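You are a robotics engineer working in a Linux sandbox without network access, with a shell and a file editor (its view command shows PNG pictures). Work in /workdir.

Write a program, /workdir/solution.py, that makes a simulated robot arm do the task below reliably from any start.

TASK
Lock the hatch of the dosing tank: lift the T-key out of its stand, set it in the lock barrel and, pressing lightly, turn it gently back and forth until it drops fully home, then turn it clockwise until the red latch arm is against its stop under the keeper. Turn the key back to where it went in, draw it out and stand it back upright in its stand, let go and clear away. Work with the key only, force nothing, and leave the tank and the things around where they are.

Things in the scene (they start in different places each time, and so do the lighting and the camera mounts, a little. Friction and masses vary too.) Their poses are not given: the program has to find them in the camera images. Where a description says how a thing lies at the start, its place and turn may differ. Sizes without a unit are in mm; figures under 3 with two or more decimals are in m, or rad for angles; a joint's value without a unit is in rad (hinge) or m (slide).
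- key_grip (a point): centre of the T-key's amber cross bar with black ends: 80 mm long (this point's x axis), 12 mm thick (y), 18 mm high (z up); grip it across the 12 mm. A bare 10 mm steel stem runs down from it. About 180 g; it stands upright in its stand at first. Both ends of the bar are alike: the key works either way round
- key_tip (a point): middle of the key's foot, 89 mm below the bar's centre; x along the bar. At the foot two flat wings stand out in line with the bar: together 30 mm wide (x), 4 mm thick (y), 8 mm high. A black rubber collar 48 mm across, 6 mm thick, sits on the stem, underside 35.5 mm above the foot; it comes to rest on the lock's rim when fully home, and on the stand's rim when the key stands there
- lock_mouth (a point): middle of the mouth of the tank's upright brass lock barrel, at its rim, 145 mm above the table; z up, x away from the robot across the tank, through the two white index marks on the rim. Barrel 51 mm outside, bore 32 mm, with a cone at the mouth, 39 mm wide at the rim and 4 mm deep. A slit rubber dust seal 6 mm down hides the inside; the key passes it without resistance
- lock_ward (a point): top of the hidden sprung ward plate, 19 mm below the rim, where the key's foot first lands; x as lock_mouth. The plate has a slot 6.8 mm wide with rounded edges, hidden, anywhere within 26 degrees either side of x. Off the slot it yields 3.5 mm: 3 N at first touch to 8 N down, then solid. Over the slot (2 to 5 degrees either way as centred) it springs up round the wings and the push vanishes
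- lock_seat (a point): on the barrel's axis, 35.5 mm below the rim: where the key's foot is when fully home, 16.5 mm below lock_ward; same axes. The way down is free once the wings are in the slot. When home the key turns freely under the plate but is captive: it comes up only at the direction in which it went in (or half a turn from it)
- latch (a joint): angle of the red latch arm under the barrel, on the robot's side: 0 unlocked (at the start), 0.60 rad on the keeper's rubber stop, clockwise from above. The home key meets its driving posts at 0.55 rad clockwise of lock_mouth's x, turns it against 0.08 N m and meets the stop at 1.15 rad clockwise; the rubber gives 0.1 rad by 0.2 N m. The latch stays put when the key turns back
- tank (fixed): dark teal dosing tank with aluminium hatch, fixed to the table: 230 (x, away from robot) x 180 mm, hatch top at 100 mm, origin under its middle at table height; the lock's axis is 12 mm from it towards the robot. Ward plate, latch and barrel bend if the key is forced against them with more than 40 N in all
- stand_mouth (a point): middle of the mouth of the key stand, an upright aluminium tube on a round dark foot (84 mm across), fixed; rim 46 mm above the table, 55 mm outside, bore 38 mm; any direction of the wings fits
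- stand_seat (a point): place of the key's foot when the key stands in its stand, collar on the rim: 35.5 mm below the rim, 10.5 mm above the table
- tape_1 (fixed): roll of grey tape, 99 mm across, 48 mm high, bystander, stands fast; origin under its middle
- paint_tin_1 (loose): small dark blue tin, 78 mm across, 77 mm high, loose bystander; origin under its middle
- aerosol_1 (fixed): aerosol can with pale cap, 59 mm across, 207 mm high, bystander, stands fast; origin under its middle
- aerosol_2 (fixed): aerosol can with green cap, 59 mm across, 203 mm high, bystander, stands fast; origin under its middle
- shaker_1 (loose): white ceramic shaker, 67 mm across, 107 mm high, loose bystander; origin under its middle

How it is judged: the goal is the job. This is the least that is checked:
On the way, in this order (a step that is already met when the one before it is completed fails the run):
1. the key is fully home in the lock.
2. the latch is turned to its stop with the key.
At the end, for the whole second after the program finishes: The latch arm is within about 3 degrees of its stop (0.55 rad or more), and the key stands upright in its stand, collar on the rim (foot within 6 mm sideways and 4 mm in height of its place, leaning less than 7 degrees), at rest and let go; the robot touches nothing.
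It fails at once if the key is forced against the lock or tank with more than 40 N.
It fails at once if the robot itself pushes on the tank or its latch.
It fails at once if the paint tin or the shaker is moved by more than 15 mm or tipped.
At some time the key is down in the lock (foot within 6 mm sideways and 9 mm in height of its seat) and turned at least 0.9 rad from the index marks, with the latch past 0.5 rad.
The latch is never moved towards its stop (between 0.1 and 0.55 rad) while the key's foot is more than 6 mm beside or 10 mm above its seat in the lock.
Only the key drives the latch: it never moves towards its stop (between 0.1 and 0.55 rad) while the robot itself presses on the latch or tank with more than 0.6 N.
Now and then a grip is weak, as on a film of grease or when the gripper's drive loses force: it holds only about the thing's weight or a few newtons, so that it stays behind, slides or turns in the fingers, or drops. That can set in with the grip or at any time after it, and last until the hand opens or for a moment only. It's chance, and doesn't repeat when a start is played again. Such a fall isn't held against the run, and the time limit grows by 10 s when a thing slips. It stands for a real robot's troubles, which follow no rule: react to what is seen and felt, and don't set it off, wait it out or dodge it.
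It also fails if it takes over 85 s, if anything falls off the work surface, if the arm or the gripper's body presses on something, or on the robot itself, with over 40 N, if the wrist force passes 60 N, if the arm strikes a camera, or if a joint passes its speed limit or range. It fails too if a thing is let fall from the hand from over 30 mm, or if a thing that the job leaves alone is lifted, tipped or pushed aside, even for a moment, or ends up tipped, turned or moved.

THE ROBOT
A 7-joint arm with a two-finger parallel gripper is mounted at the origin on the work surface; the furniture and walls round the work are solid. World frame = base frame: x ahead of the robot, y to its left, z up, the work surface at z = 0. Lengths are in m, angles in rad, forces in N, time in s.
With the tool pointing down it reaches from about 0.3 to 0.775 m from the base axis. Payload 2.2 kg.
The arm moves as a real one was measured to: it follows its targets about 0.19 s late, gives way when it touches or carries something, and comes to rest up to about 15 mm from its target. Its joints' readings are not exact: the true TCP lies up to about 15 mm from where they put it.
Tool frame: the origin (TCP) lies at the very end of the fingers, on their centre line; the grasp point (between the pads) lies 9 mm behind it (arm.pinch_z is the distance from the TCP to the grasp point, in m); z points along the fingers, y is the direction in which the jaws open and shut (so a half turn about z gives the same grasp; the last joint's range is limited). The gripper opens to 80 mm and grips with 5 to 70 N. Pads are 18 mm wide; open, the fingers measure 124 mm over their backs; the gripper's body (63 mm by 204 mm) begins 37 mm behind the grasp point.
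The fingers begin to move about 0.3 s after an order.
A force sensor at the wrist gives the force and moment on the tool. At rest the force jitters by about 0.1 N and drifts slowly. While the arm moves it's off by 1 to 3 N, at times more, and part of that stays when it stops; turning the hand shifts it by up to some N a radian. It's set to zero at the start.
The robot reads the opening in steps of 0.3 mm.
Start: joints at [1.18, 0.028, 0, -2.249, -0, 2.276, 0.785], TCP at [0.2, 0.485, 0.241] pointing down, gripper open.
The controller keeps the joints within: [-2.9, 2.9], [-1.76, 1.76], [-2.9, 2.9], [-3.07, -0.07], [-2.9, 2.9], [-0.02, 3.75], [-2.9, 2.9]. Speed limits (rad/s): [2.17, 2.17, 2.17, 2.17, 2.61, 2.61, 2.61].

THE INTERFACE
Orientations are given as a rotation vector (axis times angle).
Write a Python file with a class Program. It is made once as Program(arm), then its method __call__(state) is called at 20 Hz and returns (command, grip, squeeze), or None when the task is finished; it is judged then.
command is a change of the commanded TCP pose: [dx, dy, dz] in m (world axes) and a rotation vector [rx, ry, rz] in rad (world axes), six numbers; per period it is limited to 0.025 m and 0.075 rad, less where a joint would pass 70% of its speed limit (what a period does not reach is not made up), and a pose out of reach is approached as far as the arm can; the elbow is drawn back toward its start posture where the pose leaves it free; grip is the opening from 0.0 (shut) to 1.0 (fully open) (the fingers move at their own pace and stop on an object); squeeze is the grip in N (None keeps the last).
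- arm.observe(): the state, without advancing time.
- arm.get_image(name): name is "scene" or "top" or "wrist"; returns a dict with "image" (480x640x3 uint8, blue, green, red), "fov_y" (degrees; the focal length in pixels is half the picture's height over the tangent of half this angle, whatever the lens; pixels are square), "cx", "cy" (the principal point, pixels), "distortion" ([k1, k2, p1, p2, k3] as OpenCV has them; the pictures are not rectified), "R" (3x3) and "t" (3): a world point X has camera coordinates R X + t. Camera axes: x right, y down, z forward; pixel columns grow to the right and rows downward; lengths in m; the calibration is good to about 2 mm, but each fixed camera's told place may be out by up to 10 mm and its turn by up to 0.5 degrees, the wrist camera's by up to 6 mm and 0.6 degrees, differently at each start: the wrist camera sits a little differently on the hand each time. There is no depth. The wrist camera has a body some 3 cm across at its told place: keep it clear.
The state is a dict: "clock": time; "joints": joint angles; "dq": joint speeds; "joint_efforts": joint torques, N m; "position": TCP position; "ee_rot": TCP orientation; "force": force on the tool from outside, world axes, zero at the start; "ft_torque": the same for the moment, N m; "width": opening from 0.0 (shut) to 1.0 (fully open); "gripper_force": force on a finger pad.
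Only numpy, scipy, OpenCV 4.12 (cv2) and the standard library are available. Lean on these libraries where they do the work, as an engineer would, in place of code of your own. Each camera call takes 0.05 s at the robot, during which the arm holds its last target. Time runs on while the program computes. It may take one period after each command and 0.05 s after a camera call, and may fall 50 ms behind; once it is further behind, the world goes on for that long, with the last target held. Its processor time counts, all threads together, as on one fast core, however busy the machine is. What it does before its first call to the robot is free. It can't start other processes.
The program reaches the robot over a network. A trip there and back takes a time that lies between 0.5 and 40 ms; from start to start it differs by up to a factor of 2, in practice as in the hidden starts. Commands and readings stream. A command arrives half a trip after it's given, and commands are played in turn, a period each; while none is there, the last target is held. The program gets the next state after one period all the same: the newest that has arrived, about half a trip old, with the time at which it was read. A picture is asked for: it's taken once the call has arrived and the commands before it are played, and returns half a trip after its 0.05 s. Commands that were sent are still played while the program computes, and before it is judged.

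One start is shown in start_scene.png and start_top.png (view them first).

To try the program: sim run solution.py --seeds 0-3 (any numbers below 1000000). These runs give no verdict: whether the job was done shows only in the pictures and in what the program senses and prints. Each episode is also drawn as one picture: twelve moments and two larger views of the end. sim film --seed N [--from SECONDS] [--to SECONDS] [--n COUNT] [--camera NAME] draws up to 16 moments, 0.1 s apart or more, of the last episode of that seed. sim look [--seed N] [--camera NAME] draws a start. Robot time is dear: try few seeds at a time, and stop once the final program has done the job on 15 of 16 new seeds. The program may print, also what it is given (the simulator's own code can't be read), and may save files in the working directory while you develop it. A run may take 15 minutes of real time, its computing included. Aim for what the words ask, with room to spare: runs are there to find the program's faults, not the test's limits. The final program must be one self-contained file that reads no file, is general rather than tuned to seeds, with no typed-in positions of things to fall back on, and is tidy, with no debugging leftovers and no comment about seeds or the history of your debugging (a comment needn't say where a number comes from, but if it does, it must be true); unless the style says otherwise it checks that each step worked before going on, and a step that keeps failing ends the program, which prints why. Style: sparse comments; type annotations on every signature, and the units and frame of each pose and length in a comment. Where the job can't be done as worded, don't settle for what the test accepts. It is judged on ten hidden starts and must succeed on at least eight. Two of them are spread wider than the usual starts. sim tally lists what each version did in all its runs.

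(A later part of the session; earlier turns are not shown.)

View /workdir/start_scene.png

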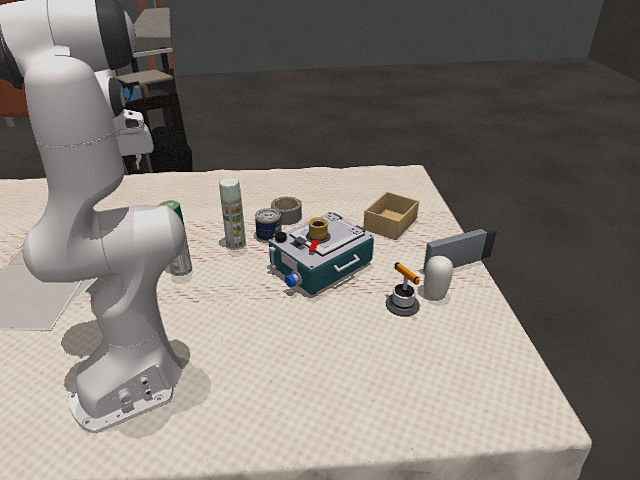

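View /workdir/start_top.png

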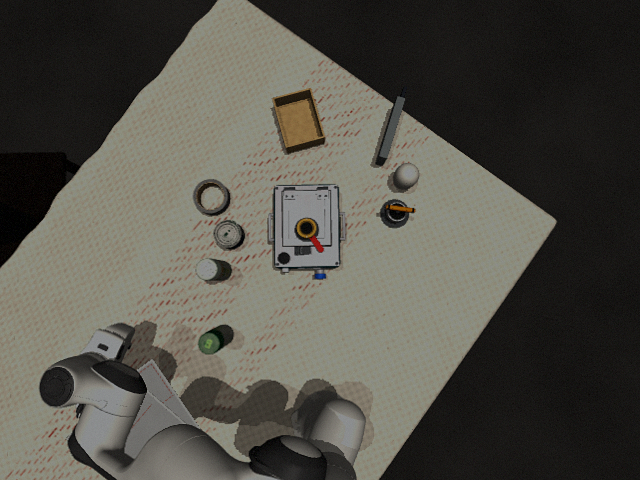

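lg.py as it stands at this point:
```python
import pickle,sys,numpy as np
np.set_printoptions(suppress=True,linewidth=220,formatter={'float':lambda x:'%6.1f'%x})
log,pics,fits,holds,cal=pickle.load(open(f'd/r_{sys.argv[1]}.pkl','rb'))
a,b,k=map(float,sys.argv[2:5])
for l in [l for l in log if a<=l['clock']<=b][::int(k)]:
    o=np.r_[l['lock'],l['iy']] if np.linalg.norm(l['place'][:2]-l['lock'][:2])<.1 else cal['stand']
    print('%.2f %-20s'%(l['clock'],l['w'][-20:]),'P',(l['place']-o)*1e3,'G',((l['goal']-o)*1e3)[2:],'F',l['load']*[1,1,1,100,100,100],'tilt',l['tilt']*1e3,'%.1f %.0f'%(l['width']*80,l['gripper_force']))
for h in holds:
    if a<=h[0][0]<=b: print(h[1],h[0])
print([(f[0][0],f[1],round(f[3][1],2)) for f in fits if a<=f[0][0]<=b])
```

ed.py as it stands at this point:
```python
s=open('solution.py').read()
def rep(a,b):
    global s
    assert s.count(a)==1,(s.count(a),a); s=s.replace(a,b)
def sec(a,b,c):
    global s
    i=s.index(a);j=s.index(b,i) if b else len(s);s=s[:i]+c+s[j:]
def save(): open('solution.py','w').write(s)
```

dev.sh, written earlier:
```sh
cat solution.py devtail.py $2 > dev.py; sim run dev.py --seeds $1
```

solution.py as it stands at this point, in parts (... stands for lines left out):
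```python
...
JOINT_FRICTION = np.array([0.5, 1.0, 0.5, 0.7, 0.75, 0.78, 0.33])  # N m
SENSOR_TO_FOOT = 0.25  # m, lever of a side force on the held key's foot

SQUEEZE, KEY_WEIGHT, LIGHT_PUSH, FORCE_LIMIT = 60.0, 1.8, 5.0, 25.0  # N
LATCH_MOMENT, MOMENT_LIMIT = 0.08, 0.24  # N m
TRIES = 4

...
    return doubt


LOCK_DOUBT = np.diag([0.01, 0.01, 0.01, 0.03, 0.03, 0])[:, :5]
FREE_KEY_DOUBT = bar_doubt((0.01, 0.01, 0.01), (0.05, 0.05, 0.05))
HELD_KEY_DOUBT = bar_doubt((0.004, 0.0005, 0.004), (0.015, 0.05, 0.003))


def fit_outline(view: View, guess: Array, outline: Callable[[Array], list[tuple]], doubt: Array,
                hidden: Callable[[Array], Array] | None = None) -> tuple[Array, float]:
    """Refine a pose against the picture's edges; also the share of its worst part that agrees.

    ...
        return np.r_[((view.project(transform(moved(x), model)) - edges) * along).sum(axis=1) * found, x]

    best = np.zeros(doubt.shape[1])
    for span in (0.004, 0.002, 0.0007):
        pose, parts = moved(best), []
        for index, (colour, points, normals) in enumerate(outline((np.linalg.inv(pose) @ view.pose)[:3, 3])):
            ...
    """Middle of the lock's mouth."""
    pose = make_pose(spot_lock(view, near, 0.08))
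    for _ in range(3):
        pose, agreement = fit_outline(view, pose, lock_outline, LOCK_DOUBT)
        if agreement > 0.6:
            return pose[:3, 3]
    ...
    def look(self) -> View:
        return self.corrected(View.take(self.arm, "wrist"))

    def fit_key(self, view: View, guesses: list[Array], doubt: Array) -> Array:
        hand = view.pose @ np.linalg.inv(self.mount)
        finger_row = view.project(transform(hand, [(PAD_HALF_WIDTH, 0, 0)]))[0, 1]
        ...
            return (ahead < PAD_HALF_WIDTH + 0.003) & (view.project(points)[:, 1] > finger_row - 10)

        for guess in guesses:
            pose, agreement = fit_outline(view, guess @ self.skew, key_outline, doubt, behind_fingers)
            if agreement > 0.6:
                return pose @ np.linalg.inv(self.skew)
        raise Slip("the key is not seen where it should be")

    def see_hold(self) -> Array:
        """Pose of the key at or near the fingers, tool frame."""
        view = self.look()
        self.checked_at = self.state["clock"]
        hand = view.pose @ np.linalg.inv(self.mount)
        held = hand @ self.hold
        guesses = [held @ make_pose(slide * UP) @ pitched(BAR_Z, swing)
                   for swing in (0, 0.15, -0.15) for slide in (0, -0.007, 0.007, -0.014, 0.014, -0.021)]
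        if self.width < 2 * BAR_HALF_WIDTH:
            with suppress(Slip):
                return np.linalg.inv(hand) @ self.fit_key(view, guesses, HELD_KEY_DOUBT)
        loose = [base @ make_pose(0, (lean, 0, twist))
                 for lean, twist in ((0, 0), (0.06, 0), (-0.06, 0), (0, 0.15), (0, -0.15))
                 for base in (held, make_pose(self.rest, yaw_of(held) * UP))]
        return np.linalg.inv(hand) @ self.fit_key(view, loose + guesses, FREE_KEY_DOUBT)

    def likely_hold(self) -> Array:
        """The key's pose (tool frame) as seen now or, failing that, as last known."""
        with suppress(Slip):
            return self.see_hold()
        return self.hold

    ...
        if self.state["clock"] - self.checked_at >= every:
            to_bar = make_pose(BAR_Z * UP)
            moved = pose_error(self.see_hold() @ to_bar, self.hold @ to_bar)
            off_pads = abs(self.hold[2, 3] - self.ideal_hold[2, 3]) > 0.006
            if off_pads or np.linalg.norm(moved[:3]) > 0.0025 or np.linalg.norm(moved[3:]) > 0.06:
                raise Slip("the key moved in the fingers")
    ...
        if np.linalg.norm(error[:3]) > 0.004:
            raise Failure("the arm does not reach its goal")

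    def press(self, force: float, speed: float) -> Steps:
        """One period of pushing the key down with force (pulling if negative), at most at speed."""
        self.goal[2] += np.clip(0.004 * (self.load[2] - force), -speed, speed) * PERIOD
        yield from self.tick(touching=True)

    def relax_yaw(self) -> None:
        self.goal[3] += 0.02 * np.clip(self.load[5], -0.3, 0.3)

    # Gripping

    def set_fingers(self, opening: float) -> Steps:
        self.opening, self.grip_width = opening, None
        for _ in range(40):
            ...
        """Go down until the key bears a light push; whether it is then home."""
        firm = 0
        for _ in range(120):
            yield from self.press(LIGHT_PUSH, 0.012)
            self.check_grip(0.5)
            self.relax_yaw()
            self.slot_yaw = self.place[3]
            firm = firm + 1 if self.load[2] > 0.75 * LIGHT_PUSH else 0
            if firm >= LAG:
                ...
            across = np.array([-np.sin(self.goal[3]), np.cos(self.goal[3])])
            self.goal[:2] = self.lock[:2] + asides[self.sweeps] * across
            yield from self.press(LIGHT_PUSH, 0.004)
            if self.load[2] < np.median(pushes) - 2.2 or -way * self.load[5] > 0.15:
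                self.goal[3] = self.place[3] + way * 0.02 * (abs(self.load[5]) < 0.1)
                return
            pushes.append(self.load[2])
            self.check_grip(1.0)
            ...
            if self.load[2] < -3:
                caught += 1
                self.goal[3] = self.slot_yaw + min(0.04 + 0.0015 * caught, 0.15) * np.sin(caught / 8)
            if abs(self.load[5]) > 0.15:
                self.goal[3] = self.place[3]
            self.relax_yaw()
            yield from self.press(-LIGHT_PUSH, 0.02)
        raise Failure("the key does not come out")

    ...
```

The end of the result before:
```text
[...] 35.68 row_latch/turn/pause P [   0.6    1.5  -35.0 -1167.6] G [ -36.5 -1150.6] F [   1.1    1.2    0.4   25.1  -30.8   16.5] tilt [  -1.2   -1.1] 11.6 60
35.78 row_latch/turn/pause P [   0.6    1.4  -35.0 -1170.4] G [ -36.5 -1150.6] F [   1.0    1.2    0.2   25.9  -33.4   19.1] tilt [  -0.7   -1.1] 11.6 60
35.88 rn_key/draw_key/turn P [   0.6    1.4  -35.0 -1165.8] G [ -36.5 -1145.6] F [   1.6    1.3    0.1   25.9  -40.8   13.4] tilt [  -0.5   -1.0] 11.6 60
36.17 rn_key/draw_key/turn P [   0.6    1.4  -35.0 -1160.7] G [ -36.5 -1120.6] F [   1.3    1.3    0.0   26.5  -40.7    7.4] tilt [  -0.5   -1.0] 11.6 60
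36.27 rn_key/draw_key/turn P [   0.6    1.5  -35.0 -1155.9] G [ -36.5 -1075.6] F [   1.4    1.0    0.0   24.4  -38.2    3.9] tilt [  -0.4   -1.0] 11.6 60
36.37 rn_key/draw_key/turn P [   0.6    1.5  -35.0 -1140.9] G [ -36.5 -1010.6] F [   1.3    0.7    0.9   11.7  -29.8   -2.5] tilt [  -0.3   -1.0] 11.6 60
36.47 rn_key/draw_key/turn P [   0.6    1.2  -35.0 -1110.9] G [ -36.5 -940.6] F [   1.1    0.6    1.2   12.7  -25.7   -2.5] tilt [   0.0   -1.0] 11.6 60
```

```bash
cd /workdir; python3 - <<'E'
import pickle,glob,numpy as np
log=pickle.load(open('d/r_8897.pkl','rb'))[0]
for l in log:
    if 19.8<l['clock']<23.3: print('%.2f %s z%.0f w%.1f g%.1f fz%.1f'%(l['clock'],l['w'][-14:],l['place'][2]*1e3,l['width']*80,l['gripper_force'],l['force'][2]),end=' | ')
E
python3 lg.py 8897 30.3 30.9 1 | cut -c1-150
```

```text
19.85 ter_lock/pause z30 w11.3 g60.0 fz-1.9 | 19.90 to_height/move z32 w11.3 g60.0 fz-1.6 | 20.04 to_height/move z34 w11.3 g60.0 fz-1.7 | 20.09 to_height/move z34 w11.3 g60.0 fz-1.6 | 20.14 to_height/move z34 w11.3 g60.0 fz-1.9 | 20.19 to_height/move z34 w11.3 g60.0 fz-2.0 | 20.24 to_height/move z34 w11.6 g45.0 fz-2.1 | 20.29 to_height/move z34 w11.8 g18.2 fz-1.7 | 20.34 to_height/move z35 w11.8 g16.3 fz-2.0 | 20.39 to_height/move z36 w11.6 g60.0 fz-2.6 | 20.44 to_height/move z38 w11.6 g60.0 fz-2.9 | 20.49 to_height/move z42 w11.6 g60.0 fz-3.0 | 20.54 to_height/move z48 w11.6 g60.0 fz-3.2 | 20.59 to_height/move z55 w11.6 g60.0 fz-3.3 | 20.64 to_height/move z64 w11.6 g60.0 fz-3.1 | 20.69 to_height/move z74 w11.6 g60.0 fz-3.2 | 20.74 to_height/move z85 w11.6 g60.0 fz-3.1 | 20.79 to_height/move z97 w11.6 g60.0 fz-2.2 | 20.84 to_height/move z110 w11.6 g60.0 fz-1.5 | 20.89 to_height/move z122 w11.6 g60.0 fz-1.9 | 20.94 to_height/move z133 w11.6 g60.0 fz-1.1 | 20.99 to_height/move z143 w11.6 g60.0 fz-0.7 | 21.04 to_height/move z153 w11.6 g60.0 fz-0.6 | 21.09 to_height/move z160 w11.6 g60.0 fz-0.7 | 21.14 /carry_to/move z166 w11.6 g60.0 fz-0.1 | 21.19 /carry_to/move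 z171 w11.6 g60.0 fz-0.3 | 21.24 /carry_to/move z173 w11.6 g60.0 fz-0.6 | 21.29 /carry_to/move z175 w11.6 g60.0 fz-1.2 | 21.34 /carry_to/move z175 w11.6 g60.0 fz-1.0 | 21.39 /carry_to/move z175 w11.6 g60.0 fz-1.7 | 21.44 /carry_to/move z174 w11.6 g60.0 fz-1.5 | 21.49 /carry_to/move z173 w11.6 g60.0 fz-2.0 | 21.54 /carry_to/move z172 w11.6 g60.0 fz-1.9 | 21.59 /carry_to/move z172 w11.6 g60.0 fz-2.0 | 21.64 /carry_to/move z171 w11.6 g60.0 fz-2.3 | 21.69 /carry_to/move z171 w11.6 g60.0 fz-1.8 | 21.74 /carry_to/move z171 w11.6 g60.0 fz-1.7 | 21.79 /carry_to/move z170 w11.6 g60.0 fz-1.7 | 21.84 /carry_to/move z170 w11.6 g60.0 fz-1.1 | 21.89 /carry_to/move z170 w11.6 g60.0 fz-2.0 | 21.94 /carry_to/move z170 w11.6 g60.0 fz-1.5 | 21.99 /carry_to/move z170 w11.6 g60.0 fz-1.7 | 22.04 /carry_to/move z170 w11.6 g60.0 fz-1.9 | 22.09 /carry_to/move z170 w11.6 g60.0 fz-2.2 | 22.14 /carry_to/move z171 w11.6 g60.0 fz-1.3 | 22.19 /carry_to/move z171 w11.6 g60.0 fz-1.6 | 22.24 /carry_to/move z172 w11.6 g60.0 fz-1.9 | 22.29 /carry_to/move z172 w11.6 g60.0 fz-3.1 | 22.34 /carry_to/move z172 w11.6 g60.0 fz-2.3 | 22.39 /carry_to/move z172 w11.6 g60.0 fz-2.0 | 22.44 /carry_to/move z172 w11.6 g60.0 fz-2.6 | 22.49 /carry_to/move z172 w11.6 g60.0 fz-2.7 | 22.54 /carry_to/move z172 w11.6 g60.0 fz-2.5 | 22.59 /carry_to/move z172 w11.6 g60.0 fz-1.9 | 22.64 /carry_to/move z172 w11.6 g60.0 fz-2.2 | 22.69 /carry_to/move z172 w11.6 g60.0 fz-2.4 | 22.74 /carry_to/move z171 w11.6 g60.0 fz-2.3 | 22.79 /carry_to/move z171 w11.6 g60.0 fz-1.6 | 22.84 to_height/move z171 w11.6 g60.0 fz-2.0 | 22.89 to_height/move z171 w11.6 g60.0 fz-2.0 | 22.94 to_height/move z170 w11.6 g60.0 fz-1.4 | 22.99 to_height/move z170 w11.6 g60.0 fz-1.5 | 23.04 to_height/move z170 w11.6 g60.0 fz-1.6 | 23.09 carry_to/pause z170 w11.6 g60.0 fz-1.5 | 23.14 carry_to/pause z169 w11.6 g60.0 fz-1.6 | 23.19 carry_to/pause z168 w11.6 g60.0 fz-1.7 | 23.24 carry_to/pause z167 w11.6 g60.0 fz-1.9 | 23.29 /carry_to/move z162 w11.6 g60.0 fz-2.1 |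 30.32 find_slot/sweep      P [  -0.1   -0.8  -24.4  105.1] G [ -33.4   60.7] F [  -0.3   -0.8    6.1  -19.7    7.2    1.0] tilt [  -0.6    0.7] 11.6 6
30.37 find_slot/sweep      P [  -0.0   -0.6  -24.4   95.3] G [ -33.3   50.7] F [  -0.5   -0.8    5.5  -15.8    8.3  -13.1] tilt [  -0.6    0.6] 11.6 6
30.42 find_slot/sink       P [  -0.1   -0.4  -24.4   84.9] G [ -33.9   64.9] F [   0.3   -1.2    0.6  -44.9   -7.0   -3.9] tilt [  -0.5    0.6] 11.6 6
30.47 find_slot/sink       P [  -0.2   -0.5  -24.5   73.9] G [ -34.4   62.4] F [   0.4    0.0    2.9    4.6  -15.1  -12.9] tilt [  -0.3    0.6] 11.6 6
30.61 find_slot/sink       P [   0.0    0.3  -24.8   54.1] G [ -34.7   56.4] F [   0.4    0.4    3.4    2.1   -9.1  -35.3] tilt [  -1.2    0.1] 11.6 6
30.66 find_slot/sink       P [  -0.0    0.3  -25.4   54.1] G [ -34.9   50.4] F [   0.4    0.2    4.0   14.2  -11.9  -37.7] tilt [  -2.5    0.1] 11.6 6
30.71 find_slot/sink       P [   0.1    0.4  -25.8   53.3] G [ -35.0   44.4] F [   0.5    0.3    4.1   12.1   -6.8  -35.8] tilt [  -3.8    0.0] 11.6 6
30.76 find_slot/sink       P [   0.1    0.5  -25.9   47.7] G [ -35.1   38.4] F [  -0.1   -0.1    4.6    0.8   -1.0  -30.3] tilt [  -4.0   -0.0] 11.6 6
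30.81 find_slot/sweep      P [   0.1    0.6  -25.9   41.8] G [ -35.2   22.8] F [  -0.1   -0.1    4.3   -5.7   -0.8  -27.8] tilt [  -4.0   -0.0] 11.6 6
30.86 find_slot/sweep      P [   0.1    0.6  -25.9   36.4] G [ -35.3   12.8] F [  -0.3   -0.1    4.7   -2.4   -1.9  -25.7] tilt [  -4.0    0.0] 11.6 6
[   1.3   -0.3    5.3   -1.0  -11.0    1.1] (30.42, 'find_slot/sink')
[(30.42, 17, 0.9)]
```

```bash
cd /workdir; python3 - <<'E'
from ed import *
rep("""                hidden: Callable[[Array], Array] | None = None) -> tuple[Array, float]:""",
"""                spans: tuple[float, ...], hidden: Callable[[Array], Array] | None = None) -> tuple[Array, float]:""")
rep("for span in (0.004, 0.002, 0.0007):","for span in spans:")
rep("lock_outline, LOCK_DOUBT)","lock_outline, LOCK_DOUBT, WIDE_SEARCH)")
rep("LOCK_DOUBT = np","WIDE_SEARCH, CLOSE_SEARCH = (0.004, 0.002, 0.0007), (0.001, 0.0007)  # m from the outline, round by round\nLOCK_DOUBT = np")
rep("def fit_key(self, view: View, guesses: list[Array], doubt: Array) -> Array:","def fit_key(self, view: View, guesses: list[Array], doubt: Array,\n                spans: tuple[float, ...] = WIDE_SEARCH) -> Array:")
rep("key_outline, doubt, behind_fingers","key_outline, doubt, spans, behind_fingers")
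sec("    def see_hold","    def likely_hold",'''    def see_hold(self) -> Array:
        """Pose of the key at or near the fingers, tool frame."""
        view = self.look()
        self.checked_at = self.state["clock"]
        to_tool = self.mount @ np.linalg.inv(view.pose)
        held = np.linalg.inv(to_tool) @ self.hold
        slipped = [held @ make_pose(slide * UP) @ pitched(BAR_Z, swing)
                   for swing in (0, 0.15, -0.15) for slide in (0, -0.007, 0.007, -0.014, 0.014, -0.021)]
        loose = [base @ make_pose(0, (lean, 0, twist))
                 for lean, twist in ((0, 0), (0.06, 0), (-0.06, 0), (0, 0.15), (0, -0.15))
                 for base in (held, make_pose(self.rest, yaw_of(held) * UP))]
        if self.grip_width:
            with suppress(Slip):
                return to_tool @ self.fit_key(view, [held], HELD_KEY_DOUBT / 4, CLOSE_SEARCH)
        if self.width < 2 * BAR_HALF_WIDTH:
            with suppress(Slip):
                return to_tool @ self.fit_key(view, slipped, HELD_KEY_DOUBT)
        return to_tool @ self.fit_key(view, loose + slipped, FREE_KEY_DOUBT)

''')
rep("60.0, 1.8, 5.0, 25.0","60.0, 1.8, 4.5, 25.0")
sec("    def press(","    # Gripping",'''    def press(self, force: float, speed: float) -> Steps:
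        """One period of pushing the key down with force (pulling if negative), at most at speed (m/s)."""
        self.goal[2] += np.clip(0.0045 * (self.load[2] - force), -speed, speed) * PERIOD
        yield from self.tick(touching=True)

    def ease_through(self, force: float, speed: float) -> Steps:
        """As press, but let the slot turn the key, and hold off while the wings wedge in it."""
        self.goal[3] += 0.04 * np.clip(self.load[5], -0.3, 0.3) * (abs(self.load[5]) > 0.03)
        yield from self.press(force if abs(self.load[5]) < WEDGE_MOMENT else 0.0, speed)

''')
rep("LATCH_MOMENT, MOMENT_LIMIT = 0.08, 0.24","LATCH_MOMENT, WEDGE_MOMENT, MOMENT_LIMIT = 0.08, 0.15, 0.24")
rep("""            yield from self.press(LIGHT_PUSH, 0.012)
            self.check_grip(0.5)
            self.relax_yaw()
""","""            yield from self.ease_through(LIGHT_PUSH, 0.012)
            self.check_grip(0.5)
""")
rep("""            if self.load[2] < np.median(pushes) - 2.2 or -way * self.load[5] > 0.15:
                self.goal[3] = self.place[3] + way * 0.02 * (abs(self.load[5]) < 0.1)
""","""            blocked = -way * self.load[5] > WEDGE_MOMENT
            if blocked or self.load[2] < np.median(pushes) - 0.45 * LIGHT_PUSH:
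                # The push vanishes at the slot's near edge; its middle lies a little further on.
                self.goal[3] = self.place[3] + (0 if blocked else way * 0.06)
                self.checked_at = self.state["clock"]
""")
rep("""            if abs(self.load[5]) > 0.15:
                self.goal[3] = self.place[3]
            self.relax_yaw()
            yield from self.press(-LIGHT_PUSH, 0.02)""","""            if abs(self.load[5]) > WEDGE_MOMENT:
                self.goal[3] = self.place[3]
            yield from self.ease_through(-LIGHT_PUSH, 0.02)""")
rep("off_pads = abs(self.hold[2, 3] - self.ideal_hold[2, 3]) > 0.006","off_pads = abs(self.hold[2, 3] - self.ideal_hold[2, 3]) > 0.007")
save()
E
sed -n '/^class Program/,$p' solution.py; awk 'length>120' solution.py; sh dev.sh 20-23
```

```text
class Program:
    def __init__(self, arm: Any) -> None:
        cv2.setNumThreads(1)
        self.arm = arm
        self.state = arm.observe()
        self.command = self.reading  # commanded TCP pose
        self.told_mount = np.linalg.inv(self.reading) @ View.take(arm, "wrist").pose  # tool frame
        self.mount = self.told_mount  # calibrated wrist camera pose, tool frame
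        self.lean = np.zeros(2)  # rad, see levelled
        self.skew = np.eye(4)  # the key's pose as the camera has it, key frame
        self.ideal_hold = make_pose((BAR_Z - arm.pinch_z) * UP, (np.pi, 0, 0))  # key pose, tool frame
        self.hold = self.ideal_hold  # as measured; an empty hand is steered by the ideal one
        self.goal = self.place  # x, y, z of the key's foot and its yaw
        self.past_goals = deque([(0.0, self.place)], maxlen=2 * LAG)  # with the times they were set
        self.trim = np.zeros(7)  # integral action, in units of each joint's friction
        self.side_give = np.zeros(2)  # m that the foot gives way to side forces
        self.touching = False  # whether height and yaw are left to give way
        self.opening = FULL_OPENING  # m
        self.grip_width: float | None = None  # m, while the grip on the key is sound
        self.zero = np.zeros(6)  # force and moment without contact
        self.checked_at = 0.0  # s
        self.lock = np.zeros(3)  # middle of the lock's mouth
        self.stand = np.zeros(4)  # x, y, z of the key's foot in its stand and its yaw
        self.rest = np.zeros(3)  # where the key's foot would stand if it were let go
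        self.index_yaw = self.slot_yaw = self.open_latch_yaw = 0.0
        self.sweeps = self.retries = 0
        self.steps = self.job()

    def __call__(self, state: dict[str, Any]) -> tuple[Array, float, float] | None:
        self.state = state
        try:
            next(self.steps)
        except StopIteration:
            return None
        target = levelled(upright(self.goal) @ np.linalg.inv(self.hold), -self.lean)
        change = pose_error(target, self.command) + self.lead()
        change = np.r_[limited(change[:3], 0.024), limited(change[3:], 0.074)]
        self.command[:3, 3] += change[:3]
        self.command[:3, :3] = cv2.Rodrigues(change[3:])[0] @ self.command[:3, :3]
        self.past_goals.append((state["clock"], self.goal.copy()))
        return change, self.opening / FULL_OPENING, SQUEEZE

    def lead(self) -> Array:
        """Shift and turn of the TCP's target that make up for joint friction and the key's weight."""
        key, cutoff = self.key, self.state["clock"] - (LAG - 0.5) * PERIOD
        due = next((goal for time, goal in reversed(self.past_goals) if time < cutoff), self.past_goals[0][1])
        error = pose_error(upright(due), key)
        speed = pose_error(upright(self.goal), upright(self.past_goals[-1][1])) / PERIOD
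        at_flange, at_foot = jacobians(self.state["joints"], key[:3, 3])
        give = at_foot @ np.linalg.inv(JOINT_STIFFNESS + at_flange.T @ FLANGE_STIFFNESS @ at_flange)
        lift = give @ at_foot[2]  # per N upwards
        lead = KEY_WEIGHT * lift * (self.state["gripper_force"] > 1)
        if self.touching:
            lead += error[2] * (lift / lift[2] - np.eye(6)[2])  # keeps the push vertical
            side = np.cross(UP, self.load[3:])[:2] / SENSOR_TO_FOOT
            self.side_give += 0.1 * (0.001 * (side - limited(side, 1.0)) - self.side_give)
            error[:2] += self.side_give
            error[[2, 5]] = 0
        else:
            self.side_give = np.zeros(2)
        joint_error, joint_speed = np.array([error, speed]) @ np.linalg.pinv(at_foot).T
        if abs(joint_speed[:6]).max() < 0.1 and abs(self.state["dq"][:6]).max() < 0.1:
            self.trim = np.clip(self.trim + 1.2 * PERIOD * np.clip(joint_error / 0.004, -1, 1), -2, 2)
        urge = 0.85 * np.clip((joint_error + 0.25 * joint_speed) / 0.0015, -1, 1) + self.trim
        lead += give @ (JOINT_FRICTION * urge)
        lead[:3] += np.cross(lead[3:], self.state["position"] - key[:3, 3])
        return lead

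    # Sensing

    @property
    def reading(self) -> Array:
        return make_pose(self.state["position"], self.state["ee_rot"])

    @property
    def hand(self) -> Array:
        return levelled(self.reading, self.lean)

    @property
    def key(self) -> Array:
        return self.hand @ self.hold

    @property
    def place(self) -> Array:
        """x, y, z of the key's foot and its yaw."""
        key = self.key
        return np.r_[key[:3, 3], yaw_of(key)]

    @property
    def depth(self) -> float:
        """Of the key's foot below the lock's rim."""
        return self.lock[2] - self.place[2]

    @property
    def stand_mouth(self) -> Array:
        return self.stand[:3] + SEAT_DEPTH * UP

    @property
    def load(self) -> Array:
        """Contact force and moment, world axes."""
        return np.r_[self.state["force"], self.state["ft_torque"]] - self.zero

    @property
    def width(self) -> float:
        return self.state["width"] * FULL_OPENING

    def is_in(self, mouth: Array) -> bool:
        """Whether the key's wings are down inside the tube with that mouth."""
        offset = self.place[:3] - mouth
        return np.linalg.norm(offset[:2]) < BORE_RADIUS and offset[2] < -0.008

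    def corrected(self, view: View) -> View:
        return replace(view, pose=levelled(view.pose @ np.linalg.inv(self.told_mount), self.lean) @ self.mount)

    def look(self) -> View:
        return self.corrected(View.take(self.arm, "wrist"))

    def fit_key(self, view: View, guesses: list[Array], doubt: Array,
                spans: tuple[float, ...] = WIDE_SEARCH) -> Array:
        hand = view.pose @ np.linalg.inv(self.mount)
        finger_row = view.project(transform(hand, [(PAD_HALF_WIDTH, 0, 0)]))[0, 1]

        def behind_fingers(points: Array) -> Array:
            ahead = (points - hand[:3, 3]) @ hand[:3, 0]
            return (ahead < PAD_HALF_WIDTH + 0.003) & (view.project(points)[:, 1] > finger_row - 10)

        for guess in guesses:
            pose, agreement = fit_outline(view, guess @ self.skew, key_outline, doubt, spans, behind_fingers)
            if agreement > 0.6:
                return pose @ np.linalg.inv(self.skew)
        raise Slip("the key is not seen where it should be")

    def see_hold(self) -> Array:
        """Pose of the key at or near the fingers, tool frame."""
        view = self.look()
        self.checked_at = self.state["clock"]
        to_tool = self.mount @ np.linalg.inv(view.pose)
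        held = np.linalg.inv(to_tool) @ self.hold
        slipped = [held @ make_pose(slide * UP) @ pitched(BAR_Z, swing)
                   for swing in (0, 0.15, -0.15) for slide in (0, -0.007, 0.007, -0.014, 0.014, -0.021)]
        loose = [base @ make_pose(0, (lean, 0, twist))
                 for lean, twist in ((0, 0), (0.06, 0), (-0.06, 0), (0, 0.15), (0, -0.15))
                 for base in (held, make_pose(self.rest, yaw_of(held) * UP))]
        if self.grip_width:
            with suppress(Slip):
                return to_tool @ self.fit_key(view, [held], HELD_KEY_DOUBT / 4, CLOSE_SEARCH)
        if self.width < 2 * BAR_HALF_WIDTH:
            with suppress(Slip):
                return to_tool @ self.fit_key(view, slipped, HELD_KEY_DOUBT)
        return to_tool @ self.fit_key(view, loose + slipped, FREE_KEY_DOUBT)

    def likely_hold(self) -> Array:
        """The key's pose (tool frame) as seen now or, failing that, as last known."""
        with suppress(Slip):
            return self.see_hold()
        return self.hold

    def check_grip(self, every: float = 0.0) -> None:
        """Feel the grip, and look at it if the last look is older than every seconds."""
        if self.state["gripper_force"] < SQUEEZE / 3:
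            raise Slip("the grip has lost its force")
        if self.state["clock"] - self.checked_at >= every:
            to_bar = make_pose(BAR_Z * UP)
            moved = pose_error(self.see_hold() @ to_bar, self.hold @ to_bar)
            off_pads = abs(self.hold[2, 3] - self.ideal_hold[2, 3]) > 0.007
            if off_pads or np.linalg.norm(moved[:3]) > 0.0025 or np.linalg.norm(moved[3:]) > 0.06:
                raise Slip("the key moved in the fingers")

    def tare(self) -> Steps:
        loads = []
        for _ in range(4):
            yield
            loads.append(self.load)
        self.zero += np.mean(loads, axis=0)

    # Motion

    def steer_by(self, hold: Array) -> None:
        """Take hold (tool frame) as the key's pose without moving the fingers from their place."""
        shift = under_bar(upright(self.goal) @ np.linalg.inv(self.hold) @ hold) - self.goal
        self.hold = hold
        self.goal += shift
        for _, goal in self.past_goals:
            goal += shift

    def tick(self, touching: bool = False) -> Steps:
        """Let one period pass; back off from a hard contact."""
        self.touching = touching
        yield
        if np.linalg.norm(self.load[:3]) > FORCE_LIMIT:
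            self.goal = self.place + np.r_[limited(self.load[:3], 0.003), 0]
            for _ in range(2 * LAG):
                yield
            raise Failure("something is in the way")
        if self.grip_width and abs(self.width - self.grip_width) > 0.0012:
            raise Slip("the bar has left the pads")

    def pause(self, seconds: float, touching: bool = False) -> Steps:
        for _ in range(round(seconds / PERIOD)):
            yield from self.tick(touching)

    def move(self, foot: Array, yaw: float, speed: float = 0.35, touching: bool = False) -> Steps:
        """Take the key's foot along a straight line; speed is the peak, m/s."""
        start = self.goal.copy()
        way = np.r_[foot, yaw] - start
        distance = np.linalg.norm(way[:3])
        twist = abs(way[3] - azimuth(foot) + azimuth(start))  # of the last joint
        seconds = max(1.875 * max(distance / speed, twist / 1.4), 3 * np.sqrt(distance), 0.2)
        for u in np.linspace(0, 1, int(seconds / PERIOD) + 2)[1:]:
            self.goal = start + way * u ** 3 * (10 - 15 * u + 6 * u ** 2)
            yield from self.tick(touching)

    def move_to_height(self, height: float, speed: float = 0.35) -> Steps:
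        yield from self.move(np.r_[self.goal[:2], height], self.goal[3], speed)

    def settle(self, tolerance: float) -> Steps:
        """Wait until the key's foot stays within tolerance (m) of the vertical through its goal."""
        calm = 0
        for _ in range(40):
            yield from self.tick()
            if self.load[2] > 8:
                raise Failure("the hand has come down on something")
            error = self.goal - self.place
            calm = calm + 1 if np.linalg.norm(error[:2]) < tolerance and abs(error[2]) < 0.002 else 0
            if calm == LAG:
                return
        if np.linalg.norm(error[:3]) > 0.004:
            raise Failure("the arm does not reach its goal")

    def press(self, force: float, speed: float) -> Steps:
        """One period of pushing the key down with force (pulling if negative), at most at speed (m/s)."""
        self.goal[2] += np.clip(0.0045 * (self.load[2] - force), -speed, speed) * PERIOD
        yield from self.tick(touching=True)

    def ease_through(self, force: float, speed: float) -> Steps:
        """As press, but let the slot turn the key, and hold off while the wings wedge in it."""
        self.goal[3] += 0.04 * np.clip(self.load[5], -0.3, 0.3) * (abs(self.load[5]) > 0.03)
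        yield from self.press(force if abs(self.load[5]) < WEDGE_MOMENT else 0.0, speed)

    # Gripping

    def set_fingers(self, opening: float) -> Steps:
        self.opening, self.grip_width = opening, None
        for _ in range(40):
            yield from self.tick(touching=True)
            if abs(self.width - opening) < 0.002:
                return
        raise Failure("the fingers do not reach their opening")

    def see_standing_key(self, foot: Array) -> Array:
        """Pose of a key that stands or leans with its foot near foot, seen from above."""
        view, guesses = self.look(), []
        for rise in (0, 0.009, -0.009):
            place = spot_key(view, foot + rise * UP, 0.09, 0.0015)
            leaning = make_pose(place[:3] + BAR_Z * UP, np.cross(UP, place[:3] - foot) / BAR_Z)
            guesses += [upright(place), leaning @ make_pose(-BAR_Z * UP, place[3] * UP)]
        key = self.fit_key(view, guesses, FREE_KEY_DOUBT)
        if key[2, 2] < np.cos(0.6):
            raise Failure("the key lies on its side")
        return key

    def look_for_key(self, foot: Array, yaw: float) -> Steps:
        """Bring the open hand over foot; the pose of the key that stands there."""
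        height = max(self.goal[2], foot[2] + 0.09)
        if np.linalg.norm(foot[:2] - self.goal[:2]) > 0.03:
            height = max(height, self.lock[2])
        yield from self.move_to_height(height)
        self.opening = WIDE_OPENING
        yield from self.move(np.r_[foot[:2], min(height, foot[2] + 0.13)], yaw)
        yield from self.move_to_height(foot[2] + 0.09)
        yield from self.pause(0.4)
        return self.see_standing_key(foot)

    def find_lost_key(self) -> Steps:
        """Look in the stand and the lock, the nearer first; the key's pose."""
        self.steer_by(self.ideal_hold)
        if self.width > BAR_HALF_WIDTH:
            yield from self.set_fingers(WIDE_OPENING)
        places = (self.stand[:3], self.lock - (WARD_DEPTH + SEAT_DEPTH) / 2 * UP)
        for foot in sorted(places, key=lambda place: np.linalg.norm(place[:2] - self.goal[:2])):
            with suppress(Failure):
                key = yield from self.look_for_key(foot, self.goal[3])
                self.rest = np.r_[foot[:2], key[2, 3]]
                return key
        raise GiveUp("the key stands neither in its stand nor in the lock, and a lying key cannot be gripped")

    def set_down(self) -> Steps:
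        """Rest the held key in its tube and loosen the fingers; the key's pose."""
        while self.goal[2] > self.rest[2] + 0.001 and self.load[2] < KEY_WEIGHT:
            self.goal[2] -= 0.025 * PERIOD
            yield from self.tick(touching=True)
        if self.is_in(self.lock) and self.lock[2] - self.goal[2] < SLOT_DEPTH:
            # On the ward plate the key topples unless the fingers stay round its bar.
            sag = self.hold[2, 3] - self.ideal_hold[2, 3]
            if sag > BAR_HALF_HEIGHT:
                self.opening = SLIDING_OPENING
                self.steer_by(make_pose(-sag * UP) @ self.hold)
                yield from self.move_to_height(self.rest[2], 0.05)
            yield from self.set_fingers(LOOSE_OPENING)
            yield from self.pause(0.2)
            return self.hand @ self.likely_hold()
        yield from self.set_fingers(WIDE_OPENING)
        yield from self.pause(0.2)
        with suppress(Slip):
            return self.hand @ self.see_hold()
        return (yield from self.find_lost_key())
< truncated lines 307-328 >
...t is seen is the camera's error
            pitch = -np.arcsin((self.hand @ hold)[2, 0])
            error = pitched(COLLAR_TOP, pitch)
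            self.skew, hold = error @ self.skew, hold @ np.linalg.inv(error)
        self.steer_by(hold)
        self.grip_width = self.width
        yield from self.move(np.r_[self.rest[:2], self.goal[2]], self.goal[3], touching=True)

    def restore_grip(self) -> Steps:
        """Grip the key afresh if it has slipped; in the air, take it as it hangs."""
        if self.grip_width:
            return
        self.goal = self.place
        yield from self.pause(0.5, touching=True)
        if self.opening == 0 and self.width > BAR_HALF_WIDTH:
            self.steer_by(self.likely_hold())
            if not (self.is_in(self.lock) or self.is_in(self.stand_mouth)):
                self.grip_width = self.width
                return
            key = yield from self.set_down()
        else:
            key = yield from self.find_lost_key()
        yield from self.grip(key)

    # The job

    def job(self) -> Steps:
        try:
            for step in (self.survey, self.take_key, self.enter_lock, self.find_slot, self.throw_latch,
                         self.return_key):
                yield from self.attempt(step)
            print("The hatch is locked and the key is back in its stand.")
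        except GiveUp as reason:
            print(f"Gave up: {reason}.")
            self.goal = self.place
            yield

    def attempt(self, step: Callable[[], Steps]) -> Steps:
        for retries in range(TRIES):
            self.retries = retries
            try:
                yield from step()
                return
            except Failure as reason:
                print(f"{self.state['clock']:.1f} s, {step.__name__}: {reason}")
                if isinstance(reason, Slip):
                    self.grip_width = None
        raise GiveUp(f"{step.__name__} failed {TRIES} times")

    def survey(self) -> Steps:
        """Find lock and key from above, then calibrate the wrist camera by looking round the lock."""
        top = View.take(self.arm, "top")
        below = top.pose[:2, 3]
        mouth = spot_lock(top, np.r_[below, LOCK_HEIGHT], 0.5)
        self.stand = spot_key(top, np.r_[below, STAND_HEIGHT - SEAT_DEPTH], 0.6, 0.003, mouth)
        yield from self.move_to_height(LOCK_HEIGHT + 0.1)
        views, mouths = [], []
        for height, turn in ((0.1, 1.0), (0.0, 1.0), (0.0, -1.0), (0.1, -1.0)):
            yield from self.move(mouth + height * UP, azimuth(mouth) + turn, 0.45)
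            yield from self.pause(0.4)
            views.append(View.take(self.arm, "wrist"))
            mouths.append(measure_lock(views[-1], mouth))
            mouth = mouths[0]
        self.mount, self.lean, self.lock = calibrate(views, mouths, self.told_mount)
        views = [self.corrected(view) for view in views]
        self.index_yaw = float(np.median([index_yaw(view, self.lock) for view in views]))
        self.open_latch_yaw = latch_yaw(views[-1], self.lock)
        if np.isnan(self.open_latch_yaw):
            raise Failure("the latch arm is not in sight")
        self.stand[2] += self.lock[2] - LOCK_HEIGHT

    def take_key(self) -> Steps:
        if self.opening < WIDE_OPENING:
            yield from self.set_fingers(WIDE_OPENING)
        yaw = nearest_half_turn(self.stand[3], azimuth(self.stand) + SLOT_RANGE)
        key = yield from self.look_for_key(self.stand[:3], yaw)
        self.rest = transform(key, COLLAR_TOP * UP) - COLLAR_TOP * UP
        self.stand = np.r_[self.rest, nearest_half_turn(yaw_of(key), yaw)]
        yield from self.grip(key, is_upright=True)

    def carry_to(self, mouth: Array, depth: float, yaw: float) -> Steps:
        """Carry the key clear over the tank and lower its wings into a tube that is open to depth."""
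        aim = mouth + (0, 0, 0.003, -0.003)[self.retries] * np.array([np.cos(yaw), np.sin(yaw), 0])
        height = self.lock[2] + 0.025
        if np.linalg.norm(aim[:2] - self.goal[:2]) > BORE_RADIUS:
            yield from self.move_to_height(height)
            yield from self.move(np.r_[aim[:2], height], yaw)
        self.rest = mouth - depth * UP
        yield from self.move_to_height(aim[2] + 0.02)
        yield from self.pause(0.2)
        self.steer_by(self.likely_hold())
        yield from self.move(aim + 0.009 * UP, yaw, 0.03)
        yield from self.settle(0.0015)
        yield from self.tare()
        for _ in range(60):
            yield from self.press(LIGHT_PUSH, 0.016)
            if self.is_in(mouth - CONE_DEPTH * UP):
                return
        raise Failure("the key does not enter the tube")

    def enter_lock(self) -> Steps:
        yield from self.restore_grip()
        if self.is_in(self.stand_mouth):
            for rise in (0.010, 0.024):
                yield from self.move_to_height(self.stand[2] + rise, 0.06)
                yield from self.pause(0.2)
                self.check_grip()
        if not self.is_in(self.lock):
            yield from self.carry_to(self.lock, WARD_DEPTH, self.index_yaw + SLOT_RANGE)

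    def find_slot(self) -> Steps:
        """Press lightly and turn to and fro until the key sinks through the ward plate to its seat."""
        yield from self.restore_grip()
        catches = 0
        while not (yield from self.sink()):
            catches += 1
            if catches % 4 == 0:  # it keeps catching without going down: try the other way
                self.sweeps += 1
            yield from self.sweep()
        self.check_grip()
        self.rest[2] = self.place[2]
        self.lock[2] = self.rest[2] + SEAT_DEPTH

    def sink(self) -> Steps:
        """Go down until the key bears a light push; whether it is then home."""
        firm = 0
        for _ in range(120):
            yield from self.ease_through(LIGHT_PUSH, 0.012)
            self.check_grip(0.5)
            self.slot_yaw = self.place[3]
            firm = firm + 1 if self.load[2] > 0.75 * LIGHT_PUSH else 0
            if firm >= LAG:
                return self.depth > SEAT_DEPTH - 0.003
        raise Failure("the key meets nothing in the lock")

    def sweep(self) -> Steps:
        """Turn on the ward plate until its push vanishes or the wings catch; each pass a little aside."""
        asides = (0.0, 0.0012, -0.0012, 0.0024, -0.0024, 0.0)  # m, across the wings
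        pushes = deque([self.load[2]], maxlen=10)
        for _ in range(140 * len(asides)):
            if self.sweeps >= len(asides):
                break
            way = 1 if self.sweeps % 2 else -1
            self.goal[3] += way * 0.2 * PERIOD
            across = np.array([-np.sin(self.goal[3]), np.cos(self.goal[3])])
            self.goal[:2] = self.lock[:2] + asides[self.sweeps] * across
            yield from self.press(LIGHT_PUSH, 0.004)
            blocked = -way * self.load[5] > WEDGE_MOMENT
            if blocked or self.load[2] < np.median(pushes) - 0.45 * LIGHT_PUSH:
                # The push vanishes at the slot's near edge; its middle lies a little further on.
                self.goal[3] = self.place[3] + (0 if blocked else way * 0.06)
                self.checked_at = self.state["clock"]
                return
            pushes.append(self.load[2])
            self.check_grip(1.0)
            if way * (self.place[3] - self.index_yaw) > SLOT_RANGE + 0.02:
                self.sweeps += 1
        raise GiveUp("the key does not drop into the slot")

    def turn(self, yaw: float, speed: float, moment: float) -> Steps:
        """Turn the home key to yaw at up to speed (rad/s), or until it resists with moment (N m).

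        Returns the moment that it typically resisted with towards the end.
        """
        way = np.sign(yaw - self.place[3])
        moments = deque(maxlen=20)
        for count in range(200):
            left = way * (yaw - self.place[3])
            moments.append(-way * self.load[5])
            if moments[-1] > moment:
                self.goal[3] -= way * (max(way * (self.goal[3] - self.place[3]), 0.015) + 0.015)
                yield from self.pause(0.2, touching=True)
            if left < 0.01 or moments[-1] > moment:
                return float(np.median(moments))
            self.goal[3] += way * min(speed, 0.1 * (count + 1), 0.02 + 1.6 * left) * PERIOD
            self.goal[2] += 0.2 * (self.rest[2] - 0.001 - self.goal[2])  # the collar barely bears
            yield from self.tick(touching=True)
            if left > 0.12:  # a picture would delay feeling the stop
                self.check_grip(1.0)
        raise Failure("the key does not turn")

    def throw_latch(self) -> Steps:
        yield from self.restore_grip()
        stop, drag = self.index_yaw - STOP_TURN, LATCH_MOMENT
        if self.place[3] > stop + 0.02:
            drag = yield from self.turn(stop, 0.5, MOMENT_LIMIT)
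        if self.place[3] < stop + 0.02:
            firm = max(drag, LATCH_MOMENT) + 0.05 + 0.015 * self.retries
            yield from self.turn(stop - 0.09, 0.04, min(firm, MOMENT_LIMIT))
        self.check_grip()
        travel = self.open_latch_yaw - latch_yaw(self.look(), self.lock)
        if not travel > LATCH_TRAVEL - 0.04:
            raise Failure(f"the latch is seen at {travel:.2f} rad, short of its stop")

    def draw_key(self) -> Steps:
        """Turn back to the slot and pull lightly, rocking the key while it is caught under the plate."""
        if self.depth > SEAT_DEPTH - 0.004:
            yield from self.turn(self.slot_yaw, 0.7, MOMENT_LIMIT)
        if abs(self.place[3] - self.slot_yaw) > 0.15 and self.depth > SLOT_DEPTH:
            raise Failure("the key does not turn back")
        caught = 0
        for _ in range(160):
            self.check_grip(0.5)
            if self.depth < 0.012:
                return
            if self.load[2] < -3:
                caught += 1
                self.goal[3] = self.slot_yaw + min(0.04 + 0.0015 * caught, 0.15) * np.sin(caught / 8)
            if abs(self.load[5]) > WEDGE_MOMENT:
                self.goal[3] = self.place[3]
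            yield from self.ease_through(-LIGHT_PUSH, 0.02)
        raise Failure("the key does not come out")

    def lower_key(self) -> Steps:
        """Lower the key in its stand until the collar bears on the rim."""
        for _ in range(80):
            yield from self.press(LIGHT_PUSH, 0.02)
            if self.load[2] > KEY_WEIGHT:
                self.steer_by(self.likely_hold())
                if self.place[2] < self.rest[2] + 0.006:
                    self.goal[2] = self.place[2]
                    return
        yield from self.move_to_height(self.stand_mouth[2] + 0.01, 0.06)
        raise Failure("the key does not go down in its stand")

    def return_key(self) -> Steps:
        yield from self.restore_grip()
        if self.is_in(self.lock):
            yield from self.draw_key()
        if not self.is_in(self.stand_mouth):
            yield from self.carry_to(self.stand_mouth, SEAT_DEPTH, self.stand[3])
        yield from self.lower_key()
        yield from self.set_fingers(WIDE_OPENING)
        self.steer_by(self.ideal_hold)
        yield from self.move_to_height(self.stand[2] + 0.12)
        yield from self.pause(0.4)
        key = self.see_standing_key(self.rest)
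        offset = key[:3, 3] - self.rest
        if np.linalg.norm(offset[:2]) > 0.005 or abs(offset[2]) > 0.004 or key[2, 2] < np.cos(0.1):
            raise Failure("the key does not stand properly in its stand")
seed 20: ran (49.16 s, 0.33 s of it while the program computed)
  peaks (forces smoothed over 0.04 s; joint_speed as a share of its limit): {'wrist_N': 4.81, 'joint_speed': 0.53}
  printed:
       latch 3.787
       latch 3.203
    The hatch is locked and the key is back in its stand.
    d/r_5607.pkl mount [-0.3 -0.3  5.4  0.6  2.7 -0.2] lean [0.041 0.005] lock [ 0.491 -0.099  0.142] iy 0.02 stand [ 0.375 -0.33   0.005 -1.639]
       slot 0.23 sweeps 0 maxturn 1.658 maxload [2.57 2.86 5.97 0.44 0.54 0.17] dz -1.6 minagree 0.76 end [ 1.8 -1.3 -0.1] [-0.02  0.01]
       bore side(tool) [ 0.45 -0.09] skew -0.013 hold [ 1.2 -0.1 -1.7  3.6  0.8  0.6] dev [ 1.1  0.1  0.8  5.6 19.4  0.1]
       {'survey': 0.1, 'take_key': 10.4, 'enter_lock': 16.7, 'find_slot': 24.5, 'throw_latch': 28.1, 'return_key': 32.9, '': 47.6}
seed 21: ran (49.28 s, 0.37 s of it while the program computed)
  peaks (forces smoothed over 0.04 s; joint_speed as a share of its limit): {'wrist_N': 3.87, 'joint_speed': 0.52}
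  printed:
       latch 3.622
       latch 3.011
    The hatch is locked and the key is back in its stand.
    d/r_3499.pkl mount [-1.4  0.3  5.   5.7 -2.3  0.6] lean [0.042 0.004] lock [ 0.588 -0.002  0.142] iy -0.16 stand [ 0.53  -0.248  0.006 -1.249]
       slot -0.14 sweeps 0 maxturn 1.175 maxload [4.09 1.8  7.72 0.37 0.75 0.16] dz -1.8 minagree 0.77 end [ 1.3 -1.1 -1.1] [-0.021  0.008]
       bore side(tool) [0.3  0.35] skew -0.013 hold [ -0.   -0.6  -1.  -10.5   1.4   0.4] dev [ 0.9  0.1  0.3  4.3 17.8  0.2]
       {'survey': 0.1, 'take_key': 10.2, 'enter_lock': 16.5, 'find_slot': 24.3, 'throw_latch': 30.3, 'return_key': 34.0, '': 47.7}
seed 22: ran (49.17 s, 0.33 s of it while the program computed)
  peaks (forces smoothed over 0.04 s; joint_speed as a share of its limit): {'wrist_N': 3.53, 'joint_speed': 0.52}
  printed:
       latch 3.862
       latch 3.251
    The hatch is locked and the key is back in its stand.
    d/r_6318.pkl mount [ 3.2 -0.6  1.5  2.2 -4.8  0.3] lean [0.042 0.004] lock [ 0.597 -0.025  0.143] iy 0.07 stand [ 0.481 -0.224  0.007 -0.754]
       slot 0.21 sweeps 0 maxturn 1.179 maxload [2.16 2.11 4.74 0.33 0.58 0.16] dz -2.0 minagree 0.81 end [ 2.5 -1.  -1.1] [-0.032  0.002]
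       bore side(tool) [ 0.14 -0.13] skew -0.031 hold [ 0.3 -0.4 -0.8 -1.4  1.9  0.3] dev [ 1.8  0.1  0.1  4.9 33.   0.1]
       {'survey': 0.1, 'take_key': 10.4, 'enter_lock': 16.6, 'find_slot': 24.4, 'throw_latch': 28.6, 'return_key': 33.4, '': 47.6}
seed 23: ran (48.38 s, 0.37 s of it while the program computed)
  peaks (forces smoothed over 0.04 s; joint_speed as a share of its limit): {'wrist_N': 3.87, 'joint_speed': 0.53}
  printed:
       latch 3.63
       latch 3.015
    The hatch is locked and the key is back in its stand.
    d/r_781.pkl mount [ 1.3 -0.2  8.2  5.6  2.2  0.1] lean [0.041 0.004] lock [0.523 0.    0.142] iy -0.15 stand [ 0.542 -0.171  0.007  0.517]
       slot 0.45 sweeps 0 maxturn 1.179 maxload [3.58 1.46 7.88 0.55 0.6  0.16] dz -2.2 minagree 0.79 end [ 2.3  1.1 -1.4] [-0.035 -0.025]
       bore side(tool) [-0.13  0.02] skew -0.052 hold [ 1.2 -0.4  0.6 -6.1  1.   0.9] dev [ 2.8  0.1  0.3  7.7 62.8  0.6]
       {'survey': 0.1, 'take_key': 10.1, 'enter_lock': 17.3, 'find_slot': 24.1, 'throw_latch': 27.3, 'return_key': 32.4, '': 46.8}
seed 20 drawn, picture: /workdir/pics/film_23_20.png
seed 21 drawn, picture: /workdir/pics/film_23_21.png
seed 22 drawn, picture: /workdir/pics/film_23_22.png
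seed 23 drawn, picture: /workdir/pics/film_23_23.png
4 run
```

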